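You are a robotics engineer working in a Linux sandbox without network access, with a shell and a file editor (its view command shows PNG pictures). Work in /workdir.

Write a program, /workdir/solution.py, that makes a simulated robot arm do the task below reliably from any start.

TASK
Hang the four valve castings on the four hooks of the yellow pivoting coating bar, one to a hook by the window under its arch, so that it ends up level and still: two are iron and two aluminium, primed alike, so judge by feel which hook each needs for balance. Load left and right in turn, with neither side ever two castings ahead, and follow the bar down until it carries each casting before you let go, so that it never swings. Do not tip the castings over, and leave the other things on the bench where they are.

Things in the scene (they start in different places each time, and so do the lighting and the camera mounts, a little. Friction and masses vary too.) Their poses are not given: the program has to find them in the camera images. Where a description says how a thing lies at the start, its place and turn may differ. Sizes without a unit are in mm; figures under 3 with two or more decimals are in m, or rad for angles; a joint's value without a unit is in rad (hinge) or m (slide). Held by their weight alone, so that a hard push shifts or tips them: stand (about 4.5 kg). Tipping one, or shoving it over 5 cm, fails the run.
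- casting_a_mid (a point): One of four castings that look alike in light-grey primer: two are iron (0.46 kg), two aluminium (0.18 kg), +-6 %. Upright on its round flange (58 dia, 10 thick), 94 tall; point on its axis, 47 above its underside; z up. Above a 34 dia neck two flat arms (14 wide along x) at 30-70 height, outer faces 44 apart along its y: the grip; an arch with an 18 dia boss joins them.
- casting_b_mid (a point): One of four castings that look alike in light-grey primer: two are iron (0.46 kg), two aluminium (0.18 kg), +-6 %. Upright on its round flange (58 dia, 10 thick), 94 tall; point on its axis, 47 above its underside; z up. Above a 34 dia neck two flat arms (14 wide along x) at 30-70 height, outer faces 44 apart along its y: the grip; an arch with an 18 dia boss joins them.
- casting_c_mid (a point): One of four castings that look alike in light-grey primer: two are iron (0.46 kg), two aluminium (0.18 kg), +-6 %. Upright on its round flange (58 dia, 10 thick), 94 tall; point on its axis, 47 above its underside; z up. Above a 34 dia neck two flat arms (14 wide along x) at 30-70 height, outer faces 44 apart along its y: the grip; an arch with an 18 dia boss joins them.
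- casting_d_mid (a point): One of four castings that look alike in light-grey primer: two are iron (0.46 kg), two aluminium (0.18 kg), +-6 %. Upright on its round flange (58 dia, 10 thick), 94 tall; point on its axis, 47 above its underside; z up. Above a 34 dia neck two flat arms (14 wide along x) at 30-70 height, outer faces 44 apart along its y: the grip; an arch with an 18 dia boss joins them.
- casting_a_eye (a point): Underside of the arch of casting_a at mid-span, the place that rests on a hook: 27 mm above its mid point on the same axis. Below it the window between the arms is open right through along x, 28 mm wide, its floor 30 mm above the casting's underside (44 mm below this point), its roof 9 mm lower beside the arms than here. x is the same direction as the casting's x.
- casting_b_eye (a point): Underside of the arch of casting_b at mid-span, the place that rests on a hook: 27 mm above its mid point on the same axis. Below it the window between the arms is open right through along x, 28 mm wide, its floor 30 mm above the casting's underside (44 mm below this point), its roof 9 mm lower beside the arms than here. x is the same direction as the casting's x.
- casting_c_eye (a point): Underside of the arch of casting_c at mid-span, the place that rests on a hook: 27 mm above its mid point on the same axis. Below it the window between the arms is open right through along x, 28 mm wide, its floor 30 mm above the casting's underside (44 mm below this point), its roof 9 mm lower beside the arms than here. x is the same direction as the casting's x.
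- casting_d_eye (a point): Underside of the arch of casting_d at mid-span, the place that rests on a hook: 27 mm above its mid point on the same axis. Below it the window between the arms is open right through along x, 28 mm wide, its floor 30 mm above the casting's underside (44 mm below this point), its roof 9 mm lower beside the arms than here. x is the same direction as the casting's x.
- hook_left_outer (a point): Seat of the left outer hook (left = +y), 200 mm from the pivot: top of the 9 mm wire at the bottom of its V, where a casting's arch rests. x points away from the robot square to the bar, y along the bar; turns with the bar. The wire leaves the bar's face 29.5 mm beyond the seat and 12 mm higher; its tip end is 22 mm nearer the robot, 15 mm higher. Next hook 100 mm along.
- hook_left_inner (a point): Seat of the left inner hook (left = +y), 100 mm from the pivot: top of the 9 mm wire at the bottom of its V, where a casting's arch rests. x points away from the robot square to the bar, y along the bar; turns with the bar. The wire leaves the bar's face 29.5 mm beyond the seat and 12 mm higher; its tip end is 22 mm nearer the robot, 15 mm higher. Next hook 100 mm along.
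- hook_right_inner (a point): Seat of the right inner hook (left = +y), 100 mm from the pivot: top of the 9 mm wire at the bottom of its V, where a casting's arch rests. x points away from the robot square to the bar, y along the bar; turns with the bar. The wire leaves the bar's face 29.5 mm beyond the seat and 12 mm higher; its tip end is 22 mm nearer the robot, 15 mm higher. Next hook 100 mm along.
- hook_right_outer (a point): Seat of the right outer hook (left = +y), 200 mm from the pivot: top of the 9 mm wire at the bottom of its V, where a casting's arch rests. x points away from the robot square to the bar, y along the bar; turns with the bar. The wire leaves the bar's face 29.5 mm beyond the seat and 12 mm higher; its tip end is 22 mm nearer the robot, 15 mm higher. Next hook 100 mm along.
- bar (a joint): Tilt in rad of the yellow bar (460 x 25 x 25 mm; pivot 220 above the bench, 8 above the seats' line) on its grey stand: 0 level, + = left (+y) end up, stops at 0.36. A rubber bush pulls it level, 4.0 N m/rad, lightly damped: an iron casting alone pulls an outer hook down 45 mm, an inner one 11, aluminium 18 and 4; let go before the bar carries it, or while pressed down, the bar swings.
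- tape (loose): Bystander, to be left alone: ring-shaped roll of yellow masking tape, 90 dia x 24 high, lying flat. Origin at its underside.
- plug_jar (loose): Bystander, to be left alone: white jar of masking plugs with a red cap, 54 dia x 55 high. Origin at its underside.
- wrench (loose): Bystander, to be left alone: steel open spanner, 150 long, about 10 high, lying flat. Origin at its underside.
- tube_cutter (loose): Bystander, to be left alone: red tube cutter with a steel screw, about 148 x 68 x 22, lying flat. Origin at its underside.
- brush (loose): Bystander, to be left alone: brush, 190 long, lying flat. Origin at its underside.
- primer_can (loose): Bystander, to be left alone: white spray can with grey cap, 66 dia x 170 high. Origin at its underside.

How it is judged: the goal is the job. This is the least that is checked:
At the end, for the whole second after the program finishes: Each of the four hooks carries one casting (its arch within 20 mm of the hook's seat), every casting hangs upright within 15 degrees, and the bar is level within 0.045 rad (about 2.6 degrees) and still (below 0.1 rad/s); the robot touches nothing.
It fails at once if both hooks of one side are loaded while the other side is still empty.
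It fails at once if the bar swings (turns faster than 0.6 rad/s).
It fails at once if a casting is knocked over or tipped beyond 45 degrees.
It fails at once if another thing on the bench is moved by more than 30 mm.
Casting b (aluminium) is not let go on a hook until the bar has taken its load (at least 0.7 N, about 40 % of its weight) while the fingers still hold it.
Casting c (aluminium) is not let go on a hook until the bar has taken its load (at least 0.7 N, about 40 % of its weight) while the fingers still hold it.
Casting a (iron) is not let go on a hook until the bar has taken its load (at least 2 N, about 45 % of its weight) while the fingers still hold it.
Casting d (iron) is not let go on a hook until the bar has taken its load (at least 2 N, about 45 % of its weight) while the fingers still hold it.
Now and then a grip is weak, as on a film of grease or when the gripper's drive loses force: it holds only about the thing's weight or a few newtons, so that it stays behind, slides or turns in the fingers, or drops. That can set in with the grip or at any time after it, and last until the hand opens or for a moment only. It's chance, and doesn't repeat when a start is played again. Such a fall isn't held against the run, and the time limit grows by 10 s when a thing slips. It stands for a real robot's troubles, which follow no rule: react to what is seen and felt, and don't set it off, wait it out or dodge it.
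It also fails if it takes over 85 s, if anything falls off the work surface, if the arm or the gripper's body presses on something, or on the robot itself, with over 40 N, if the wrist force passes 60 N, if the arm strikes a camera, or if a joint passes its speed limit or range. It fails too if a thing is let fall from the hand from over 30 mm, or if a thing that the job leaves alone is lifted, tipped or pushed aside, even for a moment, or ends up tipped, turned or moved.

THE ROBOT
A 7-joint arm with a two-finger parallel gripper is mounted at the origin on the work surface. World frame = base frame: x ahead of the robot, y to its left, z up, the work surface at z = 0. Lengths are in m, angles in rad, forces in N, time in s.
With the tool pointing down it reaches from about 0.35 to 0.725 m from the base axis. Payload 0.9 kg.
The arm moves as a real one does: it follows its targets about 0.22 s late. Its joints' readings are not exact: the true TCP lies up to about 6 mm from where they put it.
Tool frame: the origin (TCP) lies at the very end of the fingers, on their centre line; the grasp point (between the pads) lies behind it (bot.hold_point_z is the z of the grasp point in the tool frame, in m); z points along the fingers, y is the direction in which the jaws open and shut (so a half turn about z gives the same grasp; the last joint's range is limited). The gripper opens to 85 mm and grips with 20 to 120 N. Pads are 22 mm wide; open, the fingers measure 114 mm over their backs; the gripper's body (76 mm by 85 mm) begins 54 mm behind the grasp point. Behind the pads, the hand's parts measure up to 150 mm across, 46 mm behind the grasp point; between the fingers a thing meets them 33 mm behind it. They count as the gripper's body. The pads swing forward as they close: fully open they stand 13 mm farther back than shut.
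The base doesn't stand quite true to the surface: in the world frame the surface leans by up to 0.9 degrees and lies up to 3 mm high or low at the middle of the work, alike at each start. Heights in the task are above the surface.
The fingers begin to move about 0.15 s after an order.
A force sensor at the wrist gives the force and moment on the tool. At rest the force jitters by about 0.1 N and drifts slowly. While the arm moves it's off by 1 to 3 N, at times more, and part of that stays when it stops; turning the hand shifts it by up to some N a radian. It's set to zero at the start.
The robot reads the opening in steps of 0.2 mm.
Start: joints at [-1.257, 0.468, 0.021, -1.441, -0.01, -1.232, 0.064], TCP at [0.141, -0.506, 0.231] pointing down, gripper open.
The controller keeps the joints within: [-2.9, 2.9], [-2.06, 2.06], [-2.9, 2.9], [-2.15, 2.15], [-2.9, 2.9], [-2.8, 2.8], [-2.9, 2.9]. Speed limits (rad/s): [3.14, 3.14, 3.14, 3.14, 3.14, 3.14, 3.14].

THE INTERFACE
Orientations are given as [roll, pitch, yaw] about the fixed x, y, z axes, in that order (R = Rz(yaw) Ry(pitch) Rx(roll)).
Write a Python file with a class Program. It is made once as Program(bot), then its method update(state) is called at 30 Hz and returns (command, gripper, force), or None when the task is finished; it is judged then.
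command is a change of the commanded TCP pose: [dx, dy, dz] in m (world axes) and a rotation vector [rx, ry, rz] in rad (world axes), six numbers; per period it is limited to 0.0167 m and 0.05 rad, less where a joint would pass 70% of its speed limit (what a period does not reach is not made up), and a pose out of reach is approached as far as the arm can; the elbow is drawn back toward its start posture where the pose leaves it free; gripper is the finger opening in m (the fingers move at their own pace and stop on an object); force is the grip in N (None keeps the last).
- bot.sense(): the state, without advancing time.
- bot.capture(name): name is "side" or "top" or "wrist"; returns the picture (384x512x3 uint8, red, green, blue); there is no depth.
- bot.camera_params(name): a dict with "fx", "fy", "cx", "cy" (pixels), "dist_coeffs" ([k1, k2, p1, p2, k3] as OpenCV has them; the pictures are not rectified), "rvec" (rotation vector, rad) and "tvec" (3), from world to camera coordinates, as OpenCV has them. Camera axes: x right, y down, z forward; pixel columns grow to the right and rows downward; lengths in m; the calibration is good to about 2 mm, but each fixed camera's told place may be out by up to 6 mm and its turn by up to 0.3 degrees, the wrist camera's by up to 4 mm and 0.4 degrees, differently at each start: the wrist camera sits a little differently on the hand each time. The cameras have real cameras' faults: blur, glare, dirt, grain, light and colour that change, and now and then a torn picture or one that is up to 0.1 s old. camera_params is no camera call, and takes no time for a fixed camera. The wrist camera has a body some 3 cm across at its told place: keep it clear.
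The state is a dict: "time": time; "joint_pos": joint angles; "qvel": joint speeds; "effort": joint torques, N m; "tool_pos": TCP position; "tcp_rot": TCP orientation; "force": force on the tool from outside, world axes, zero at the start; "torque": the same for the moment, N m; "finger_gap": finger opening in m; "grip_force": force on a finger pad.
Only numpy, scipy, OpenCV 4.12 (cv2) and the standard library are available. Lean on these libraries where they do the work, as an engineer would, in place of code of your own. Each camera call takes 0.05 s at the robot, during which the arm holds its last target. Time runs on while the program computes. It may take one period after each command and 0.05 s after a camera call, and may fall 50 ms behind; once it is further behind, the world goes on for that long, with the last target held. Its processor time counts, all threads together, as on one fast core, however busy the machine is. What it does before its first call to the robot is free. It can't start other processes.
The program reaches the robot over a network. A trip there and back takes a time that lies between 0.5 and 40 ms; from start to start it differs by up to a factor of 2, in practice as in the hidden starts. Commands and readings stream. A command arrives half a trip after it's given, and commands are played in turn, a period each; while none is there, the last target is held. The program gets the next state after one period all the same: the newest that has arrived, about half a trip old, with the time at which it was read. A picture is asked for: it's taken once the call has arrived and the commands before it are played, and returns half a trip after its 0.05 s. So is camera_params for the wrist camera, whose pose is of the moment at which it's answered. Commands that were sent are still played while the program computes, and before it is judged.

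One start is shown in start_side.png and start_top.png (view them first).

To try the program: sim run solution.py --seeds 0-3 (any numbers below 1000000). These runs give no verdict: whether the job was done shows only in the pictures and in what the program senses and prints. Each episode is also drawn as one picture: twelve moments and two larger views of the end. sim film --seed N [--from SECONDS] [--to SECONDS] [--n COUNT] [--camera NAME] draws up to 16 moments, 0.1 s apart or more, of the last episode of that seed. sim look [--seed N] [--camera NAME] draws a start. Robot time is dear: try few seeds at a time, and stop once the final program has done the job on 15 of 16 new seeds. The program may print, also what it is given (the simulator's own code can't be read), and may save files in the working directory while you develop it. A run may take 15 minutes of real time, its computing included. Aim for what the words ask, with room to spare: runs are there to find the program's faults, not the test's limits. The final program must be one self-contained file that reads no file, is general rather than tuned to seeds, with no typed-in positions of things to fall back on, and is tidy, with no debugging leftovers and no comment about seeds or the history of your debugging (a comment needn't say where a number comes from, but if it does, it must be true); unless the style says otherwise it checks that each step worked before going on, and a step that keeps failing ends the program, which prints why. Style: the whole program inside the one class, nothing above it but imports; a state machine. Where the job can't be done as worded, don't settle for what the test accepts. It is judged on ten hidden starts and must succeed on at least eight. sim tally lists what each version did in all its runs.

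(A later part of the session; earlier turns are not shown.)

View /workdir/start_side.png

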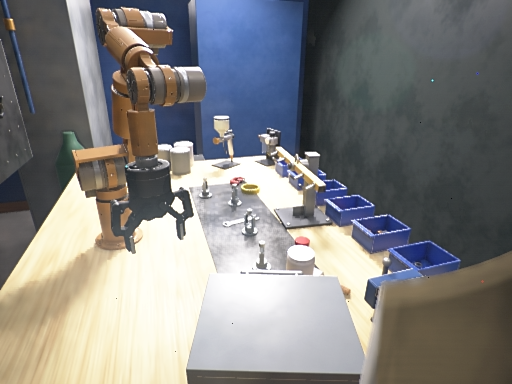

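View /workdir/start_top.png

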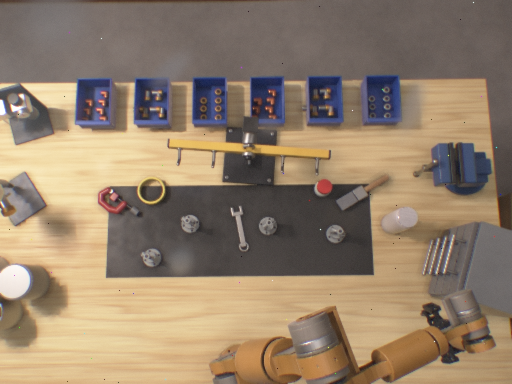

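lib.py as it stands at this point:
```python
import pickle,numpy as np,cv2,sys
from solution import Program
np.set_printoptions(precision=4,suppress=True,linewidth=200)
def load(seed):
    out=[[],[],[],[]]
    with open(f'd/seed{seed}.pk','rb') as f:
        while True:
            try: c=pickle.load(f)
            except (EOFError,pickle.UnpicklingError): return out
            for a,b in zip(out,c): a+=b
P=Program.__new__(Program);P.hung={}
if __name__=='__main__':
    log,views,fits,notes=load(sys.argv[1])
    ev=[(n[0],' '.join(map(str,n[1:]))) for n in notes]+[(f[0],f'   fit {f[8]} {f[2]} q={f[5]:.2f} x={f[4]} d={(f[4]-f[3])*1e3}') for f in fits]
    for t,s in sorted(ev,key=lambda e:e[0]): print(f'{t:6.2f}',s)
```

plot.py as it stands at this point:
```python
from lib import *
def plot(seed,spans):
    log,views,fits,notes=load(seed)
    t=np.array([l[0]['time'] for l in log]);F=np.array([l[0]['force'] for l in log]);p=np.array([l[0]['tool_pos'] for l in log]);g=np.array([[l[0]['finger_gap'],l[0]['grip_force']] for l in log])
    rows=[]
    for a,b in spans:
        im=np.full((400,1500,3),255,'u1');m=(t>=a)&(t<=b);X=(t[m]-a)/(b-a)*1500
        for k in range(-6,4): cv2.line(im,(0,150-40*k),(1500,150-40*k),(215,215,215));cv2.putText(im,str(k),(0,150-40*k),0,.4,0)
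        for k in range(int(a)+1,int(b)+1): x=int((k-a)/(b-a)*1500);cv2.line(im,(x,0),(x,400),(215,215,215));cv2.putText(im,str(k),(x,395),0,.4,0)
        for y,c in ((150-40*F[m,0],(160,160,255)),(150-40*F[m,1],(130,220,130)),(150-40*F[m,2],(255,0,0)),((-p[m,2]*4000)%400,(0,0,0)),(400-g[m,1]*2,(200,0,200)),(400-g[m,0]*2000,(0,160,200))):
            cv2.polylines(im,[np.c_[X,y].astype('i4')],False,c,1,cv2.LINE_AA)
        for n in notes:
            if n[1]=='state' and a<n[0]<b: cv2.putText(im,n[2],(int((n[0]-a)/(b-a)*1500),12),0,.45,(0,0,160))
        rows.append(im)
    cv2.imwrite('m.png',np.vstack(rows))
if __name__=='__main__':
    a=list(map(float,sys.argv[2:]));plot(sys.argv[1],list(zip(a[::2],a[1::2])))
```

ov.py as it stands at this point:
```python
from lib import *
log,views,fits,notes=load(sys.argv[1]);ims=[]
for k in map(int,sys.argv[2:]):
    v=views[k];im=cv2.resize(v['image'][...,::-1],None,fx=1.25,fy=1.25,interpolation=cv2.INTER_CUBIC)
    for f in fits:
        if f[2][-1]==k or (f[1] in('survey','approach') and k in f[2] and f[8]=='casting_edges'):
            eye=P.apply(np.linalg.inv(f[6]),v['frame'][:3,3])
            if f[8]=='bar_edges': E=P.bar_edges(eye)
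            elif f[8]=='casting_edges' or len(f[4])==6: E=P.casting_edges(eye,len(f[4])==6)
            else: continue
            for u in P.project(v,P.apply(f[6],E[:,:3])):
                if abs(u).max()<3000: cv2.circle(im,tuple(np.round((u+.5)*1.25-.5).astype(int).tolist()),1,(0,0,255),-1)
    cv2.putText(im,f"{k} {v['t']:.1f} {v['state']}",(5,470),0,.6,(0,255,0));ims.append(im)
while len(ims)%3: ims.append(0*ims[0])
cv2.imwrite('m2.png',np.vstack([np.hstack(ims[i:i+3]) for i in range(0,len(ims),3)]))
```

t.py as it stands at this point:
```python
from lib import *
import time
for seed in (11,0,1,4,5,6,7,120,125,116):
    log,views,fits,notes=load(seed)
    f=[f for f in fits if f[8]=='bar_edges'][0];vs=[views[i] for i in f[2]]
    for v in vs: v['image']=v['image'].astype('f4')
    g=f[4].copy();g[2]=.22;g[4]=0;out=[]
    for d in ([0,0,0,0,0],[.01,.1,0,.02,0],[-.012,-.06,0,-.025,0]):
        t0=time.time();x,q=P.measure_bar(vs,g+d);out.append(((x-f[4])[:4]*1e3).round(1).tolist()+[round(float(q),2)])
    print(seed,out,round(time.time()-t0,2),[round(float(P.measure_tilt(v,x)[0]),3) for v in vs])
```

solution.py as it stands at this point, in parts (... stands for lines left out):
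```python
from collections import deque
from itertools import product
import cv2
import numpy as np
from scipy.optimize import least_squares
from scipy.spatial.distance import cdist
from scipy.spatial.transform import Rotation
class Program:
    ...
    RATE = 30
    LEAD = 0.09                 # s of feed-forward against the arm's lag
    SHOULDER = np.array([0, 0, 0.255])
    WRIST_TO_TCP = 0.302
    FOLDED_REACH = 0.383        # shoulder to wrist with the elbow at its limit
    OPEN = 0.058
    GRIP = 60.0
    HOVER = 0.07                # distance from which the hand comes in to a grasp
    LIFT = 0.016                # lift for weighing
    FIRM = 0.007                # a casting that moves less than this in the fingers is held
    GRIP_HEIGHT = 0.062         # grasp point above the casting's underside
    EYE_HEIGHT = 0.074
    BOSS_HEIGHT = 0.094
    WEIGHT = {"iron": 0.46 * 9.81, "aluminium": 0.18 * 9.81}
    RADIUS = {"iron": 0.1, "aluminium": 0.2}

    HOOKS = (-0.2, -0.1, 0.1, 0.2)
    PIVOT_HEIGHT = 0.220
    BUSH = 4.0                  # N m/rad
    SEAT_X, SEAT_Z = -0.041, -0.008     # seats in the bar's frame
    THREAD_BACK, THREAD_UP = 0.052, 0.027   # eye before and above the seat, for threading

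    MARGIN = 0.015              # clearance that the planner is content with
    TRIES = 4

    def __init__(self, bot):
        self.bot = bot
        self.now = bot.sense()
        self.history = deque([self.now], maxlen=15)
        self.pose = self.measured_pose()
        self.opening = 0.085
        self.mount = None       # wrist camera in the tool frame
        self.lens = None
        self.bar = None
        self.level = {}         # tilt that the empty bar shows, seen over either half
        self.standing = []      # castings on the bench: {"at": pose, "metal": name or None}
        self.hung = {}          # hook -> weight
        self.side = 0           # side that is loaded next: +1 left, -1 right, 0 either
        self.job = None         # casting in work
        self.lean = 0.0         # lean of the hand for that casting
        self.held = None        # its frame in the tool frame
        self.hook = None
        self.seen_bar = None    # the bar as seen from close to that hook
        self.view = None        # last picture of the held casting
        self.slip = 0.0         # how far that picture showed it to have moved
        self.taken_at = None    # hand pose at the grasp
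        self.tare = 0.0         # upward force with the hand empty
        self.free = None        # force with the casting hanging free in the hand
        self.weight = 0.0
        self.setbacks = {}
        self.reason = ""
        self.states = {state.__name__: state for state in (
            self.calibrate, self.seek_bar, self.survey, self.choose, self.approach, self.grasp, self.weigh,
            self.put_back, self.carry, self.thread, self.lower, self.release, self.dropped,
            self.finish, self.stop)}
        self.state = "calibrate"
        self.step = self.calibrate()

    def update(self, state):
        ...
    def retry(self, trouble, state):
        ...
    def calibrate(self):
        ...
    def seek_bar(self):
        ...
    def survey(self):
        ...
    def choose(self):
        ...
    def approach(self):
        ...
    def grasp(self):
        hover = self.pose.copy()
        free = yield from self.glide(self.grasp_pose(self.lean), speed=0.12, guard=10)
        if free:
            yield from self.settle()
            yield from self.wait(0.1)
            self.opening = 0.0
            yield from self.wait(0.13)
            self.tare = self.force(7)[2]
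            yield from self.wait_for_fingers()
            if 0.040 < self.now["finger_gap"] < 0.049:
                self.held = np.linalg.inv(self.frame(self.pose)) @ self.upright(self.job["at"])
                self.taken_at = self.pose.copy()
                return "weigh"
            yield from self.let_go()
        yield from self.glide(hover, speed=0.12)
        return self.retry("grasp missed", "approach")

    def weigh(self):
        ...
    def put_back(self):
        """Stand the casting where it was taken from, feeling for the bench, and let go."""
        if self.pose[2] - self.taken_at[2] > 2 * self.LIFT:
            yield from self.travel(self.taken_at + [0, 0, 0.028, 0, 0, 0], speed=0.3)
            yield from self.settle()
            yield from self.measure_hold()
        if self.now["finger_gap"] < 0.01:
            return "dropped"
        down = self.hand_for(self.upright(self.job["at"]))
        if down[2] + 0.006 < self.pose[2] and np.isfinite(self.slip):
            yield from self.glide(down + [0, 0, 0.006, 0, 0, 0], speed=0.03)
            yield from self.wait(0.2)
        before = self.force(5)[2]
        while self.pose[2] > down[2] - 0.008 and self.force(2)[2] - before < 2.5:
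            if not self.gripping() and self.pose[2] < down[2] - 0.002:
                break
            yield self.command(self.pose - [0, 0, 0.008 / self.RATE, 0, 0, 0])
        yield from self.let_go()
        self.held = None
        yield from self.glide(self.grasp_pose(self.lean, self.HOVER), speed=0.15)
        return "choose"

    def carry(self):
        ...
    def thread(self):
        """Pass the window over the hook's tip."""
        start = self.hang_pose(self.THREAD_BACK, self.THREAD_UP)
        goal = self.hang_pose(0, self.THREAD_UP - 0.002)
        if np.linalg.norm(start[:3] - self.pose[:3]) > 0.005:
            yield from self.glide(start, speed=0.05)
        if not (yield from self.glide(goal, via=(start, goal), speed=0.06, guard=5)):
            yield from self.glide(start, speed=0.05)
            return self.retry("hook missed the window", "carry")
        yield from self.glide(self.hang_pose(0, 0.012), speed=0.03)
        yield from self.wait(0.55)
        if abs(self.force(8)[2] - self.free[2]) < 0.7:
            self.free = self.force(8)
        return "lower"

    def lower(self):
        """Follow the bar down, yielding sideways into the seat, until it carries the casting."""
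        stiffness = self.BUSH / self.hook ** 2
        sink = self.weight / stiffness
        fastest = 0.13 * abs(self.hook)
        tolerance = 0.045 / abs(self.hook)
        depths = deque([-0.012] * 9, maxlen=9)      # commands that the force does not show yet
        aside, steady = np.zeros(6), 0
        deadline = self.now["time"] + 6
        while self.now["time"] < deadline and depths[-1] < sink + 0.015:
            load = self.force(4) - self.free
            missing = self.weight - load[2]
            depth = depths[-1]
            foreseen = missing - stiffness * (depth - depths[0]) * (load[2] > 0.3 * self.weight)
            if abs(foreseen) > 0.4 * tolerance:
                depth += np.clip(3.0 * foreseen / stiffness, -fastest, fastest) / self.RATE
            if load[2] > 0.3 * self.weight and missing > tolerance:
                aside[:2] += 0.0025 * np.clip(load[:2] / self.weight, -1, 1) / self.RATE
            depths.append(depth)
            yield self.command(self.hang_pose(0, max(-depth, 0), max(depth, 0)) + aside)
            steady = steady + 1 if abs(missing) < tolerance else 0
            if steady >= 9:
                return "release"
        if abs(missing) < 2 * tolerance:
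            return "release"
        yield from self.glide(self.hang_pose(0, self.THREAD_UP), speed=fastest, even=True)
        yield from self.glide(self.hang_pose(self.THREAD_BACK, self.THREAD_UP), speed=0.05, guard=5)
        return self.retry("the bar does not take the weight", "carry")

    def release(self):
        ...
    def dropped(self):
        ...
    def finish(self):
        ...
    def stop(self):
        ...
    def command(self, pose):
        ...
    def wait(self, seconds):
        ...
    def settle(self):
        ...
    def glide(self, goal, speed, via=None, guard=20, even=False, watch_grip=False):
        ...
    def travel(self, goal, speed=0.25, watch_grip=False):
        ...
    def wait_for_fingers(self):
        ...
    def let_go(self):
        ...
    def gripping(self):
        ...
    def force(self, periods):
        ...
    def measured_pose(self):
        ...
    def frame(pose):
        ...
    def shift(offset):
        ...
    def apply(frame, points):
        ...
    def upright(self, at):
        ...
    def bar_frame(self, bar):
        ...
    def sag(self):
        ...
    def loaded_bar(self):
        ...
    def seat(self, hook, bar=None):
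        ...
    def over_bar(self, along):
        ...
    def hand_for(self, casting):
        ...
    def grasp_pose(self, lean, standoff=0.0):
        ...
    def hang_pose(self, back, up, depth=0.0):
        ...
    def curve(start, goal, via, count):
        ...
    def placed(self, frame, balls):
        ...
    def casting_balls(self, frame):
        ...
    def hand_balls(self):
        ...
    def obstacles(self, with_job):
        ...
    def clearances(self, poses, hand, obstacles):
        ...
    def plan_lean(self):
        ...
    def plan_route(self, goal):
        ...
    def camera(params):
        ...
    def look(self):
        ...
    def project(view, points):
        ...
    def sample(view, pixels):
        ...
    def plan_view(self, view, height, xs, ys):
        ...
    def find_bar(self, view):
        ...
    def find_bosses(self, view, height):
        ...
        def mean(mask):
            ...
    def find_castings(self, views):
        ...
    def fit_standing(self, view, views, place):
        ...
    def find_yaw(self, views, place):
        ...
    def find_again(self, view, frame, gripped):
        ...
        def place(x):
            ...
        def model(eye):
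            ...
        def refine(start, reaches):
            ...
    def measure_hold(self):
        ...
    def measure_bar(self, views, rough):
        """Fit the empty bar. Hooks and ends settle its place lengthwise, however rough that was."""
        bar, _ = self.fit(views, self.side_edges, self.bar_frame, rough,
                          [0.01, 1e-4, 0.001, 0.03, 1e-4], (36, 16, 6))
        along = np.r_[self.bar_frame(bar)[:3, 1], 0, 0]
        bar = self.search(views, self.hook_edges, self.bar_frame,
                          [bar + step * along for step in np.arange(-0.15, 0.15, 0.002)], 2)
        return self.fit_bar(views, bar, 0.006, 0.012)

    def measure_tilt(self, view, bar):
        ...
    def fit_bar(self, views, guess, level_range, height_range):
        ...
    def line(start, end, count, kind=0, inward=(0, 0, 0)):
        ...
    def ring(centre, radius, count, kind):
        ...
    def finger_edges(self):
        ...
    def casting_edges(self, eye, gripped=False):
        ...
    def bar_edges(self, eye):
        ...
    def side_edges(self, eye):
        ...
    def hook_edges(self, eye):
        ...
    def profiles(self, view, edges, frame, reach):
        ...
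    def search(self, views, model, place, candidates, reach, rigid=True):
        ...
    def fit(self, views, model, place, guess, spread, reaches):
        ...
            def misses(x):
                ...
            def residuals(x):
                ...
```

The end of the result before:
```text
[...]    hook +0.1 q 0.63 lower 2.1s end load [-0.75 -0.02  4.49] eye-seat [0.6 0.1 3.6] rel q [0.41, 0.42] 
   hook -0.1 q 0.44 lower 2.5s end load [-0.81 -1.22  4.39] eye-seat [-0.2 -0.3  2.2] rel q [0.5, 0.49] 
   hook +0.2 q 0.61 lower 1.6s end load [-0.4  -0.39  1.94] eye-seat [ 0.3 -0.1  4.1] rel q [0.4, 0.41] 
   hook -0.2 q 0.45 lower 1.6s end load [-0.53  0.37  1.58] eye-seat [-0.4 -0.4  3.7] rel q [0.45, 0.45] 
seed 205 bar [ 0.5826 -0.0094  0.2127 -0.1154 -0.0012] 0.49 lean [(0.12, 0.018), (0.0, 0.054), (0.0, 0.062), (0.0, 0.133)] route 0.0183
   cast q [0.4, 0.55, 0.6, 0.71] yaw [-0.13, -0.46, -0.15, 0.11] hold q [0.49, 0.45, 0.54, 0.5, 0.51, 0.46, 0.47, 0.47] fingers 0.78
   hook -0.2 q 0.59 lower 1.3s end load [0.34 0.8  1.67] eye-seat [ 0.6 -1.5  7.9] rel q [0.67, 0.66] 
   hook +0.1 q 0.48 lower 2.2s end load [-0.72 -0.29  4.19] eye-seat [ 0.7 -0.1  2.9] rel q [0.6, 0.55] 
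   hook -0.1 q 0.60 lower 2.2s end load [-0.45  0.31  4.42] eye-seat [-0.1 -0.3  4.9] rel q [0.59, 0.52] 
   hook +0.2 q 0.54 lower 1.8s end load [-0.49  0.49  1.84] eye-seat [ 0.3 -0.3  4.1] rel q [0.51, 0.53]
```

```bash
cd /workdir; python3 lib.py 202 | awk '$1>45 && $1<58' | cut -c1-190; cat > pk.py <<'E'
from lib import *
for seed in sys.argv[1:]:
    log,views,fits,notes=load(seed);F=np.array([l[0]['force'] for l in log]);S=np.array([l[2] or '' for l in log]);n=np.linalg.norm(F-np.median(F,0),axis=1)
    Q=np.array([l[0]['joint_pos'] for l in log]);G=np.array([l[0]['grip_force'] for l in log])
    print(seed,{s:round(float(n[S==s].max()),1) for s in dict.fromkeys(S.tolist()) if s},'j4',Q[:,3].min().round(2),'grip',G[(S=='carry')|(S=='thread')|(S=='lower')].min().round())
E
python3 pk.py 11 0 200 201 202 203 204 205 5 120 4; python3 plot.py 202 45 55; python3 - <<'E'
from lib import *
import os
v=load(202)[1];ids=[x['id'] for x in v if 46<x['t']<57][:6];os.system('python3 ov.py 202 '+' '.join(map(str,ids)))
E
ls -t pics | head -8
```

View /workdir/m.png

View /workdir/m2.png

```text
 45.38 state weigh -0.1
 46.58 state carry 0.1
 46.64 route 0.0201 21
 46.64    fit model [18] q=0.45 x=[0.0008 0.0004 0.0015 0.0055 0.0091 0.0063] d=[0.7519 0.4313 1.4858 5.4829 9.1176 6.3251]
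 46.64    fit model [18] q=0.43 x=[-0.0003  0.0007  0.0019  0.0004 -0.0136  0.0074] d=[ -0.3272   0.2529  -0.0592   0.4386 -13.5891   7.4377]
 49.14 state put_back 0.1
 49.21 route 0.0162 0
 49.21    fit model [19] q=0.18 x=[ 0.0024  0.0004  0.0041 -0.0009 -0.0257 -0.0008] d=[  2.3586   0.4054   4.0731  -0.8833 -25.728   -0.8064]
 49.21    fit model [19] q=0.53 x=[-0.0012 -0.0002 -0.0226 -0.0088  0.0452 -0.0087] d=[-1.1881 -0.6121 -0.6156 -8.7785  5.1574 -8.6884]
 51.48    fit model [20] q=0.53 x=[ 0.0001 -0.      0.0001 -0.0031 -0.0026  0.0043] d=[ 0.1001 -0.0093  0.1055 -3.1242 -2.5786  4.2519]
 51.48    fit model [20] q=0.57 x=[-0.0001 -0.     -0.0002 -0.0025 -0.005   0.003 ] d=[-0.0509  0.0019  1.753  -2.4647 -4.9856  2.9576]
 53.52 lean [0.     0.0966] [ 0.3515 -0.2731 -0.0043  0.4376]
 53.52 state approach 0.1
 53.96 state grasp 0.1
 54.02    fit casting_edges [21] q=0.58 x=[ 0.3511 -0.2738 -0.0044  0.416 ] d=[ -0.4407  -0.6955  -0.074  -21.5681]
 55.39 state weigh 0.1
 56.62 state carry 0.1
 56.69 route 0.0201 21
 56.69    fit model [22] q=0.48 x=[ 0.001  -0.0011  0.0025  0.0009  0.0088  0.0066] d=[ 0.9971 -1.1185  2.5143  0.9457  8.7516  6.5573]
 56.69    fit model [22] q=0.47 x=[ 0.0009 -0.0011  0.0024  0.0006  0.008   0.0074] d=[ 0.9211 -0.0026  2.4448  0.6273  7.9686  7.3852]
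11 {'calibrate': 0.7, 'survey': 3.2, 'approach': 3.8, 'grasp': 30.8, 'weigh': 30.4, 'carry': 7.6, 'thread': 4.8, 'lower': 4.3, 'release': 2.4, 'put_back': 13.0, 'finish': 3.3} j4 -2.08 grip 61.0
0 {'calibrate': 2.8, 'survey': 3.9, 'approach': 4.6, 'grasp': 34.0, 'weigh': 25.6, 'carry': 6.4, 'thread': 4.4, 'lower': 3.9, 'release': 3.5, 'finish': 2.6} j4 -2.0 grip 61.0
200 {'calibrate': 1.1, 'survey': 4.5, 'approach': 5.1, 'grasp': 31.4, 'weigh': 26.4, 'carry': 6.0, 'thread': 4.7, 'lower': 4.2, 'release': 2.3, 'finish': 2.5} j4 -1.93 grip 61.0
201 {'calibrate': 0.8, 'survey': 3.2, 'approach': 4.9, 'grasp': 25.1, 'weigh': 25.5, 'carry': 7.7, 'thread': 5.2, 'lower': 4.6, 'release': 2.8, 'finish': 3.6} j4 -2.01 grip 61.0
202 {'calibrate': 1.6, 'survey': 5.1, 'approach': 4.4, 'grasp': 35.4, 'weigh': 25.3, 'carry': 6.7, 'thread': 4.7, 'lower': 4.1, 'release': 3.0, 'put_back': 15.5, 'finish': 4.0} j4 -2.09 grip 51.0
203 {'calibrate': 1.2, 'survey': 3.9, 'approach': 4.4, 'grasp': 28.5, 'weigh': 28.3, 'carry': 9.9, 'thread': 5.0, 'lower': 4.2, 'release': 2.6, 'finish': 3.3} j4 -1.97 grip 47.0
204 {'calibrate': 0.9, 'survey': 3.7, 'approach': 4.7, 'grasp': 33.3, 'weigh': 28.2, 'carry': 7.7, 'thread': 4.8, 'lower': 4.2, 'release': 2.2, 'finish': 2.7} j4 -1.91 grip 61.0
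205 {'calibrate': 0.9, 'survey': 3.6, 'approach': 4.7, 'grasp': 38.2, 'weigh': 31.8, 'carry': 7.1, 'thread': 4.7, 'lower': 4.2, 'release': 2.5, 'finish': 3.9} j4 -2.06 grip 61.0
5 {'calibrate': 1.4, 'survey': 4.2, 'approach': 4.2, 'grasp': 27.1, 'weigh': 25.0, 'carry': 7.5, 'thread': 6.6, 'lower': 5.1, 'release': 4.0, 'put_back': 5.0, 'finish': 3.9} j4 -2.13 grip 61.0
120 {'calibrate': 0.6, 'survey': 4.3, 'approach': 4.0, 'grasp': 32.8, 'weigh': 26.2, 'carry': 7.7, 'thread': 5.2, 'lower': 4.4, 'release': 3.7, 'put_back': 4.8, 'finish': 4.6} j4 -2.09 grip 52.0
4 {'calibrate': 1.2, 'survey': 4.0, 'approach': 4.0, 'grasp': 30.3, 'weigh': 30.4, 'carry': 7.7, 'thread': 5.6, 'lower': 4.5, 'release': 2.1, 'finish': 4.3} j4 -2.06 grip 61.0
film_41_205.png
film_41_204.png
film_41_203.png
film_41_202.png
film_41_201.png
film_41_200.png
film_41_11.png
film_41_0.png
```

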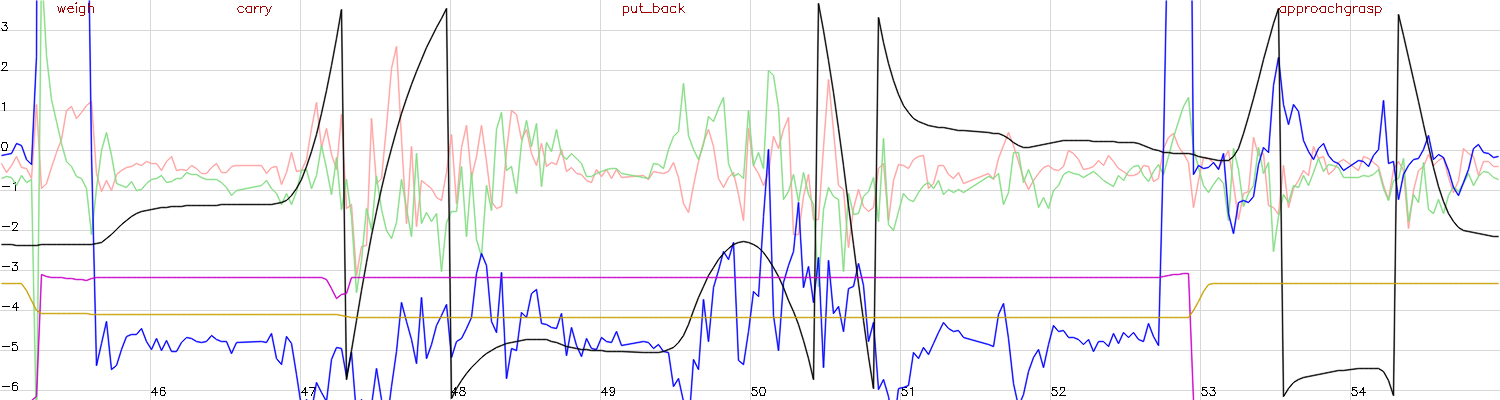

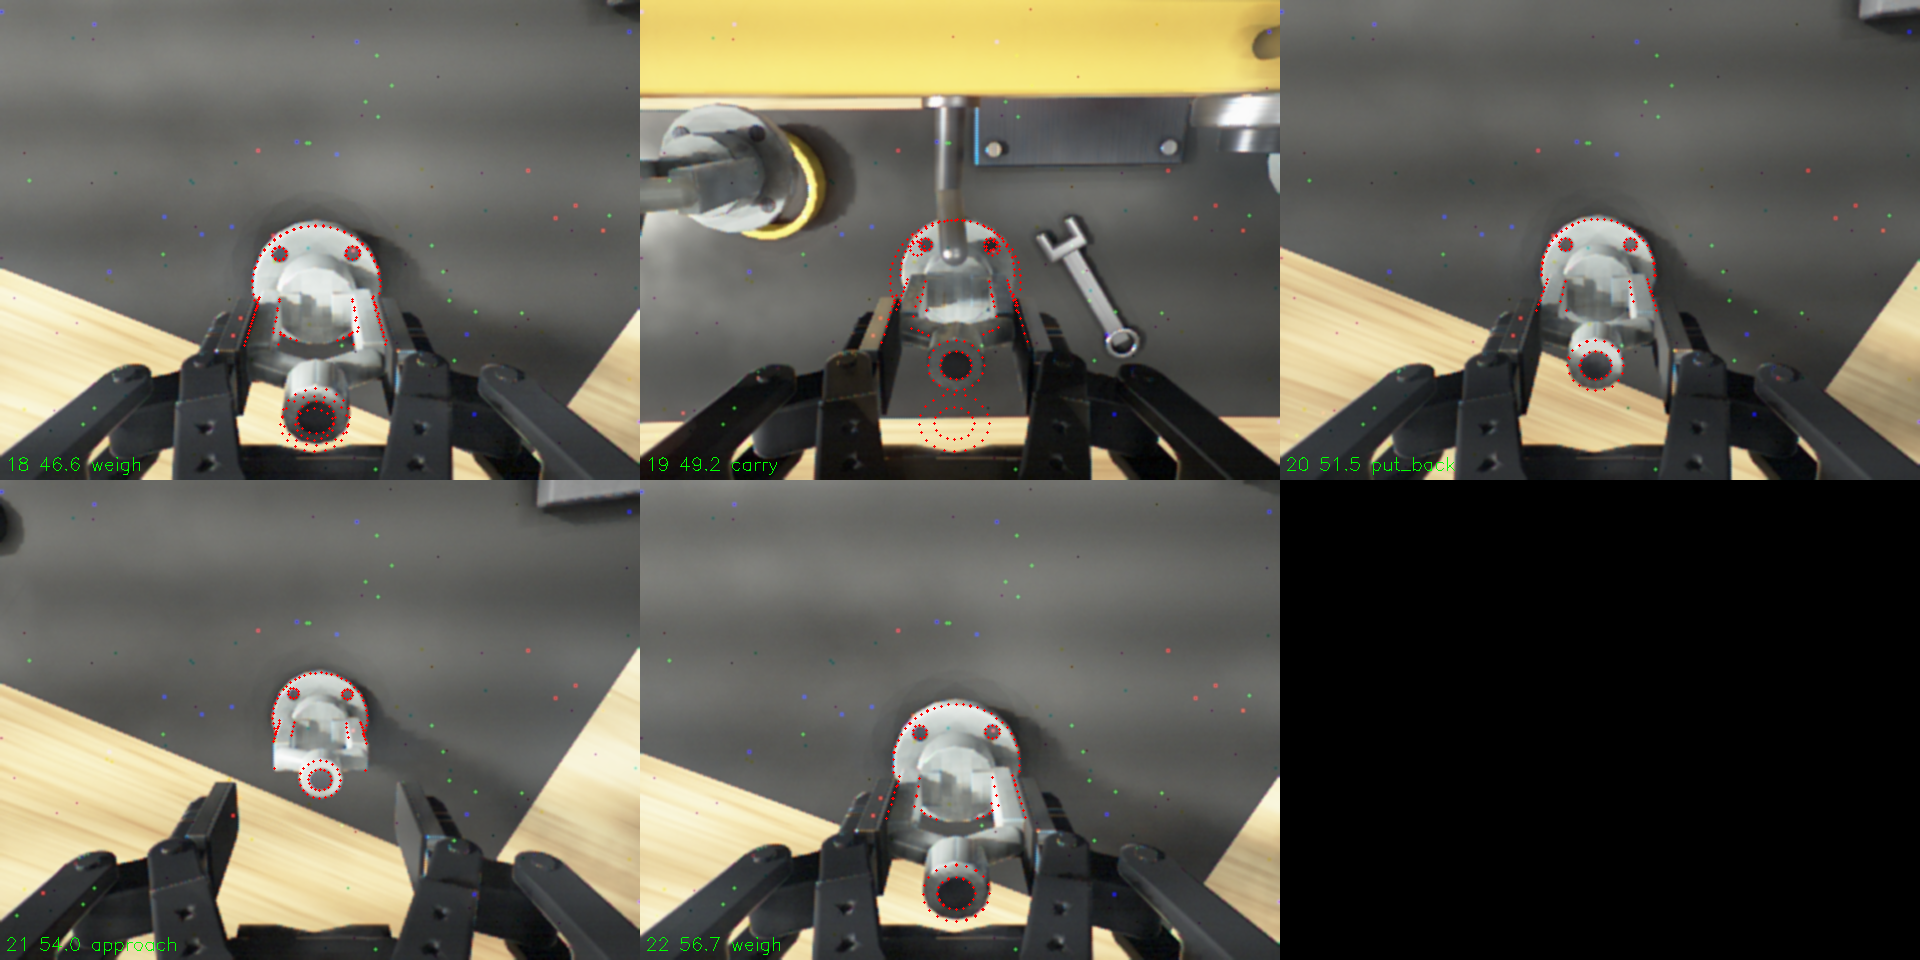

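```bash
cd /workdir; python3 - <<'E'
s=open('solution.py').read()
def rep(a,b):
    global s
    assert a in s,a
    s=s.replace(a,b)
rep('''        bar, _ = self.fit(views, self.side_edges, self.bar_frame, rough,
                          [0.01, 1e-4, 0.001, 0.03, 1e-4], (36, 16, 6))
''','''        across = np.r_[self.bar_frame(rough)[:3, 0], 0, 0]
        grid = product(np.arange(-0.03, 0.031, 0.003), np.arange(-0.06, 0.061, 0.015))
        bar = self.search(views, self.side_edges, self.bar_frame,
                          [rough + step * across + [0, 0, 0, turn, 0] for step, turn in grid], 4)
        bar, _ = self.fit(views, self.side_edges, self.bar_frame, bar, [0.003, 1e-4, 0.001, 0.01, 1e-4], (6, 3))
''')
rep('''        if self.pose[2] - self.taken_at[2] > 2 * self.LIFT:
            yield from self.travel(self.taken_at + [0, 0, 0.028, 0, 0, 0], speed=0.3)
''','''        above = self.hand_for(self.upright(self.job["at"])) + [0, 0, 0.032, 0, 0, 0]
        if self.pose[2] > above[2]:
            yield from self.travel(above, speed=0.3)
''')
rep("                self.taken_at = self.pose.copy()\n","")
rep("        self.taken_at = None    # hand pose at the grasp\n","")
rep("0.052, 0.027 ","0.052, 0.029 ")
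rep("self.hang_pose(0, 0.012), speed=0.03","self.hang_pose(0, self.POISE), speed=0.03")
rep("deque([-0.012] * 9","deque([-self.POISE] * 9")
rep("\n    MARGIN =","    POISE = 0.014               # eye above the seat when the slow lowering begins\n\n    MARGIN =")
open('solution.py','w').write(s)
E
sed -i 's/\[.01,.1,0,.02,0\],\[-.012,-.06,0,-.025,0\]/[.012-.1*np.sin(g[3]),.1,0,.03,0],[-.015+.06*np.sin(g[3]),-.06,0,-.035,0]/; s/(11,0,1,4/(11,1,4/' t.py; python3 t.py
python3 v3.py > scenes.txt; cat > mc.py <<'E'
from lib import *
import re
rng=np.random.default_rng(1)
class Bot: hold_point_z=-.0187
P.bot=Bot();P.mount=P.shift([.0744,-.0013,-.1424]);res=[]
for line in open('scenes.txt'):
    m=re.match(r'(\d+) \[.*?\] \[(.*?)\] (\S+) (\[.*\])',line);c=np.array(m[2].split(),float);yaw=float(m[3]);e=np.array([np.cos(yaw),np.sin(yaw)]);l=np.array([-e[1],e[0]])
    pts=[c-e*(d/1e3+.042)+l*y/1e3 for d,y,_ in eval(m[4])];pts=[p for p in pts if abs(p[1])<.36 and p[0]<.53]
    for rep in range(3):
        P.bar=np.r_[c,.212,yaw,0];P.hung={};P.held=None;P.pose=np.array([.383,.24,.27,np.pi,0,0])
        P.standing=[{'at':np.r_[p,-.005,rng.uniform(-.65,.65)],'metal':None} for p in pts];metals=list(rng.permutation(['iron','iron','aluminium','aluminium']));side=0;w=[]
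        while P.standing:
            g=P.choose()
            try: next(g)
            except StopIteration: pass
            P.lean,room=P.plan_lean()
            def route(goal):
                via=P.plan_route(goal);r=P.clearances(P.curve(P.pose,goal,via,60),P.hand_balls(),P.obstacles(P.held is None));P.pose=goal;return r.min()
            r1=route(P.grasp_pose(P.lean,P.HOVER));P.pose=P.grasp_pose(P.lean);P.held=np.linalg.inv(P.frame(P.pose))@P.upright(P.job['at']);P.pose=P.pose+[0,0,.016,0,0,0]
            side=side or (1 if P.job['at'][1]>c[1] else -1);mt=[x for x in metals if side*P.RADIUS[x] not in P.hung][0];metals.remove(mt);P.hook=side*P.RADIUS[mt];P.seen_bar=P.loaded_bar()
            r2=route(P.hang_pose(P.THREAD_BACK,P.THREAD_UP));W=P.WEIGHT[mt];P.pose=P.hang_pose(0,0,W*P.hook**2/4);P.held=None
            h=P.hook;P.standing=[x for x in P.standing if x is not P.job];old=P.bar;P.bar=old-[0,0,0,0,h*W/4]
            r3=P.clearances(P.pose[None],P.hand_balls(),P.obstacles(True))[0];P.bar=old
            P.hung[h]=W;side=-side;P.pose=P.pose+[*(-.04*e),.025,0,0,0];w.append([room,r1,r2,r3,-P.lean])
        w=np.array(w);res.append(w.min(0))
        if w[:,:3].min()<.006: print(m[1],(w.min(0)*1e3).round(0),w[:,:3].min(1).argmin())
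res=np.array(res);print(len(res),np.percentile(res,[0,2,5,20,50],axis=0)*1e3)
E
python3 mc.py; python3 plot.py 203 34 38 23 27
```

View /workdir/pics/film_41_202.png

View /workdir/m.png

```text
11 [[-0.0, -0.0, 0.2, -0.0, 0.59], [-0.0, -0.0, 0.1, -0.0, 0.6], [-0.0, -0.0, 0.1, 0.0, 0.61]] 0.78 [-0.002, -0.003]
1 [[0.1, -0.6, -0.1, 0.0, 0.48], [0.1, -0.6, -0.2, 0.1, 0.51], [0.1, -0.7, -0.2, 0.2, 0.48]] 0.67 [0.001, 0.001]
4 [[-0.2, -1.3, 0.2, -0.7, 0.44], [-0.1, -0.0, -2.2, -0.5, 0.49], [-0.2, -1.3, 0.2, -0.5, 0.44]] 0.79 [0.0, -0.0]
5 [[0.0, 0.0, 0.1, 0.4, 0.54], [-0.0, 0.0, -0.1, -0.1, 0.53], [0.0, 0.0, 0.1, 0.3, 0.51]] 0.5 [0.001, 0.001]
6 [[-0.0, -0.0, 0.0, 0.0, 0.51], [-0.0, -0.0, 0.0, -0.2, 0.52], [-0.0, -0.0, 0.0, 0.0, 0.5]] 0.41 [-0.0, 0.0]
7 [[-0.0, 0.0, -0.1, -0.0, 0.58], [-0.0, 0.1, -0.1, -0.0, 0.58], [-0.0, 0.0, -0.2, -0.2, 0.55]] 0.4 [0.0, 0.001]
120 [[-0.2, 0.2, 0.4, -1.2, 0.31], [-0.2, 0.0, -0.1, -1.2, 0.31], [-0.2, 0.0, -0.0, -1.1, 0.32]] 0.6 [-0.001, -0.013]
125 [[-0.0, 0.0, -0.0, 0.2, 0.57], [-0.0, 0.0, -0.1, 0.1, 0.6], [-0.0, -0.0, -0.1, 0.1, 0.61]] 0.65 [-0.001, -0.0]
116 [[0.1, 0.0, -0.0, 0.4, 0.59], [0.1, 0.0, 0.0, 0.8, 0.58], [0.1, 0.0, 0.0, 0.2, 0.57]] 0.73 [0.001, 0.001]
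94 [   2.    2.    0.    9. -480.] 0
94 [   0.   20.   -1.    9. -440.] 0
127 [  10.   20.    3.    9. -320.] 1
128 [   8.   20.    5.   10. -400.] 0
129 [   5.   14.    7.    9. -360.] 1
148 [   6.   21.    3.    9. -120.] 0
216 [[   0.4541    1.7916   -1.4433    9.4989 -480.    ]
 [   8.7548   13.9402    5.7199    9.4989 -480.    ]
 [  11.1873   15.5802    8.4199    9.4989 -440.    ]
 [  15.0351   20.0989   13.1328    9.4989 -320.    ]
 [  16.5367   20.8783   15.9502    9.9093 -120.    ]]
```

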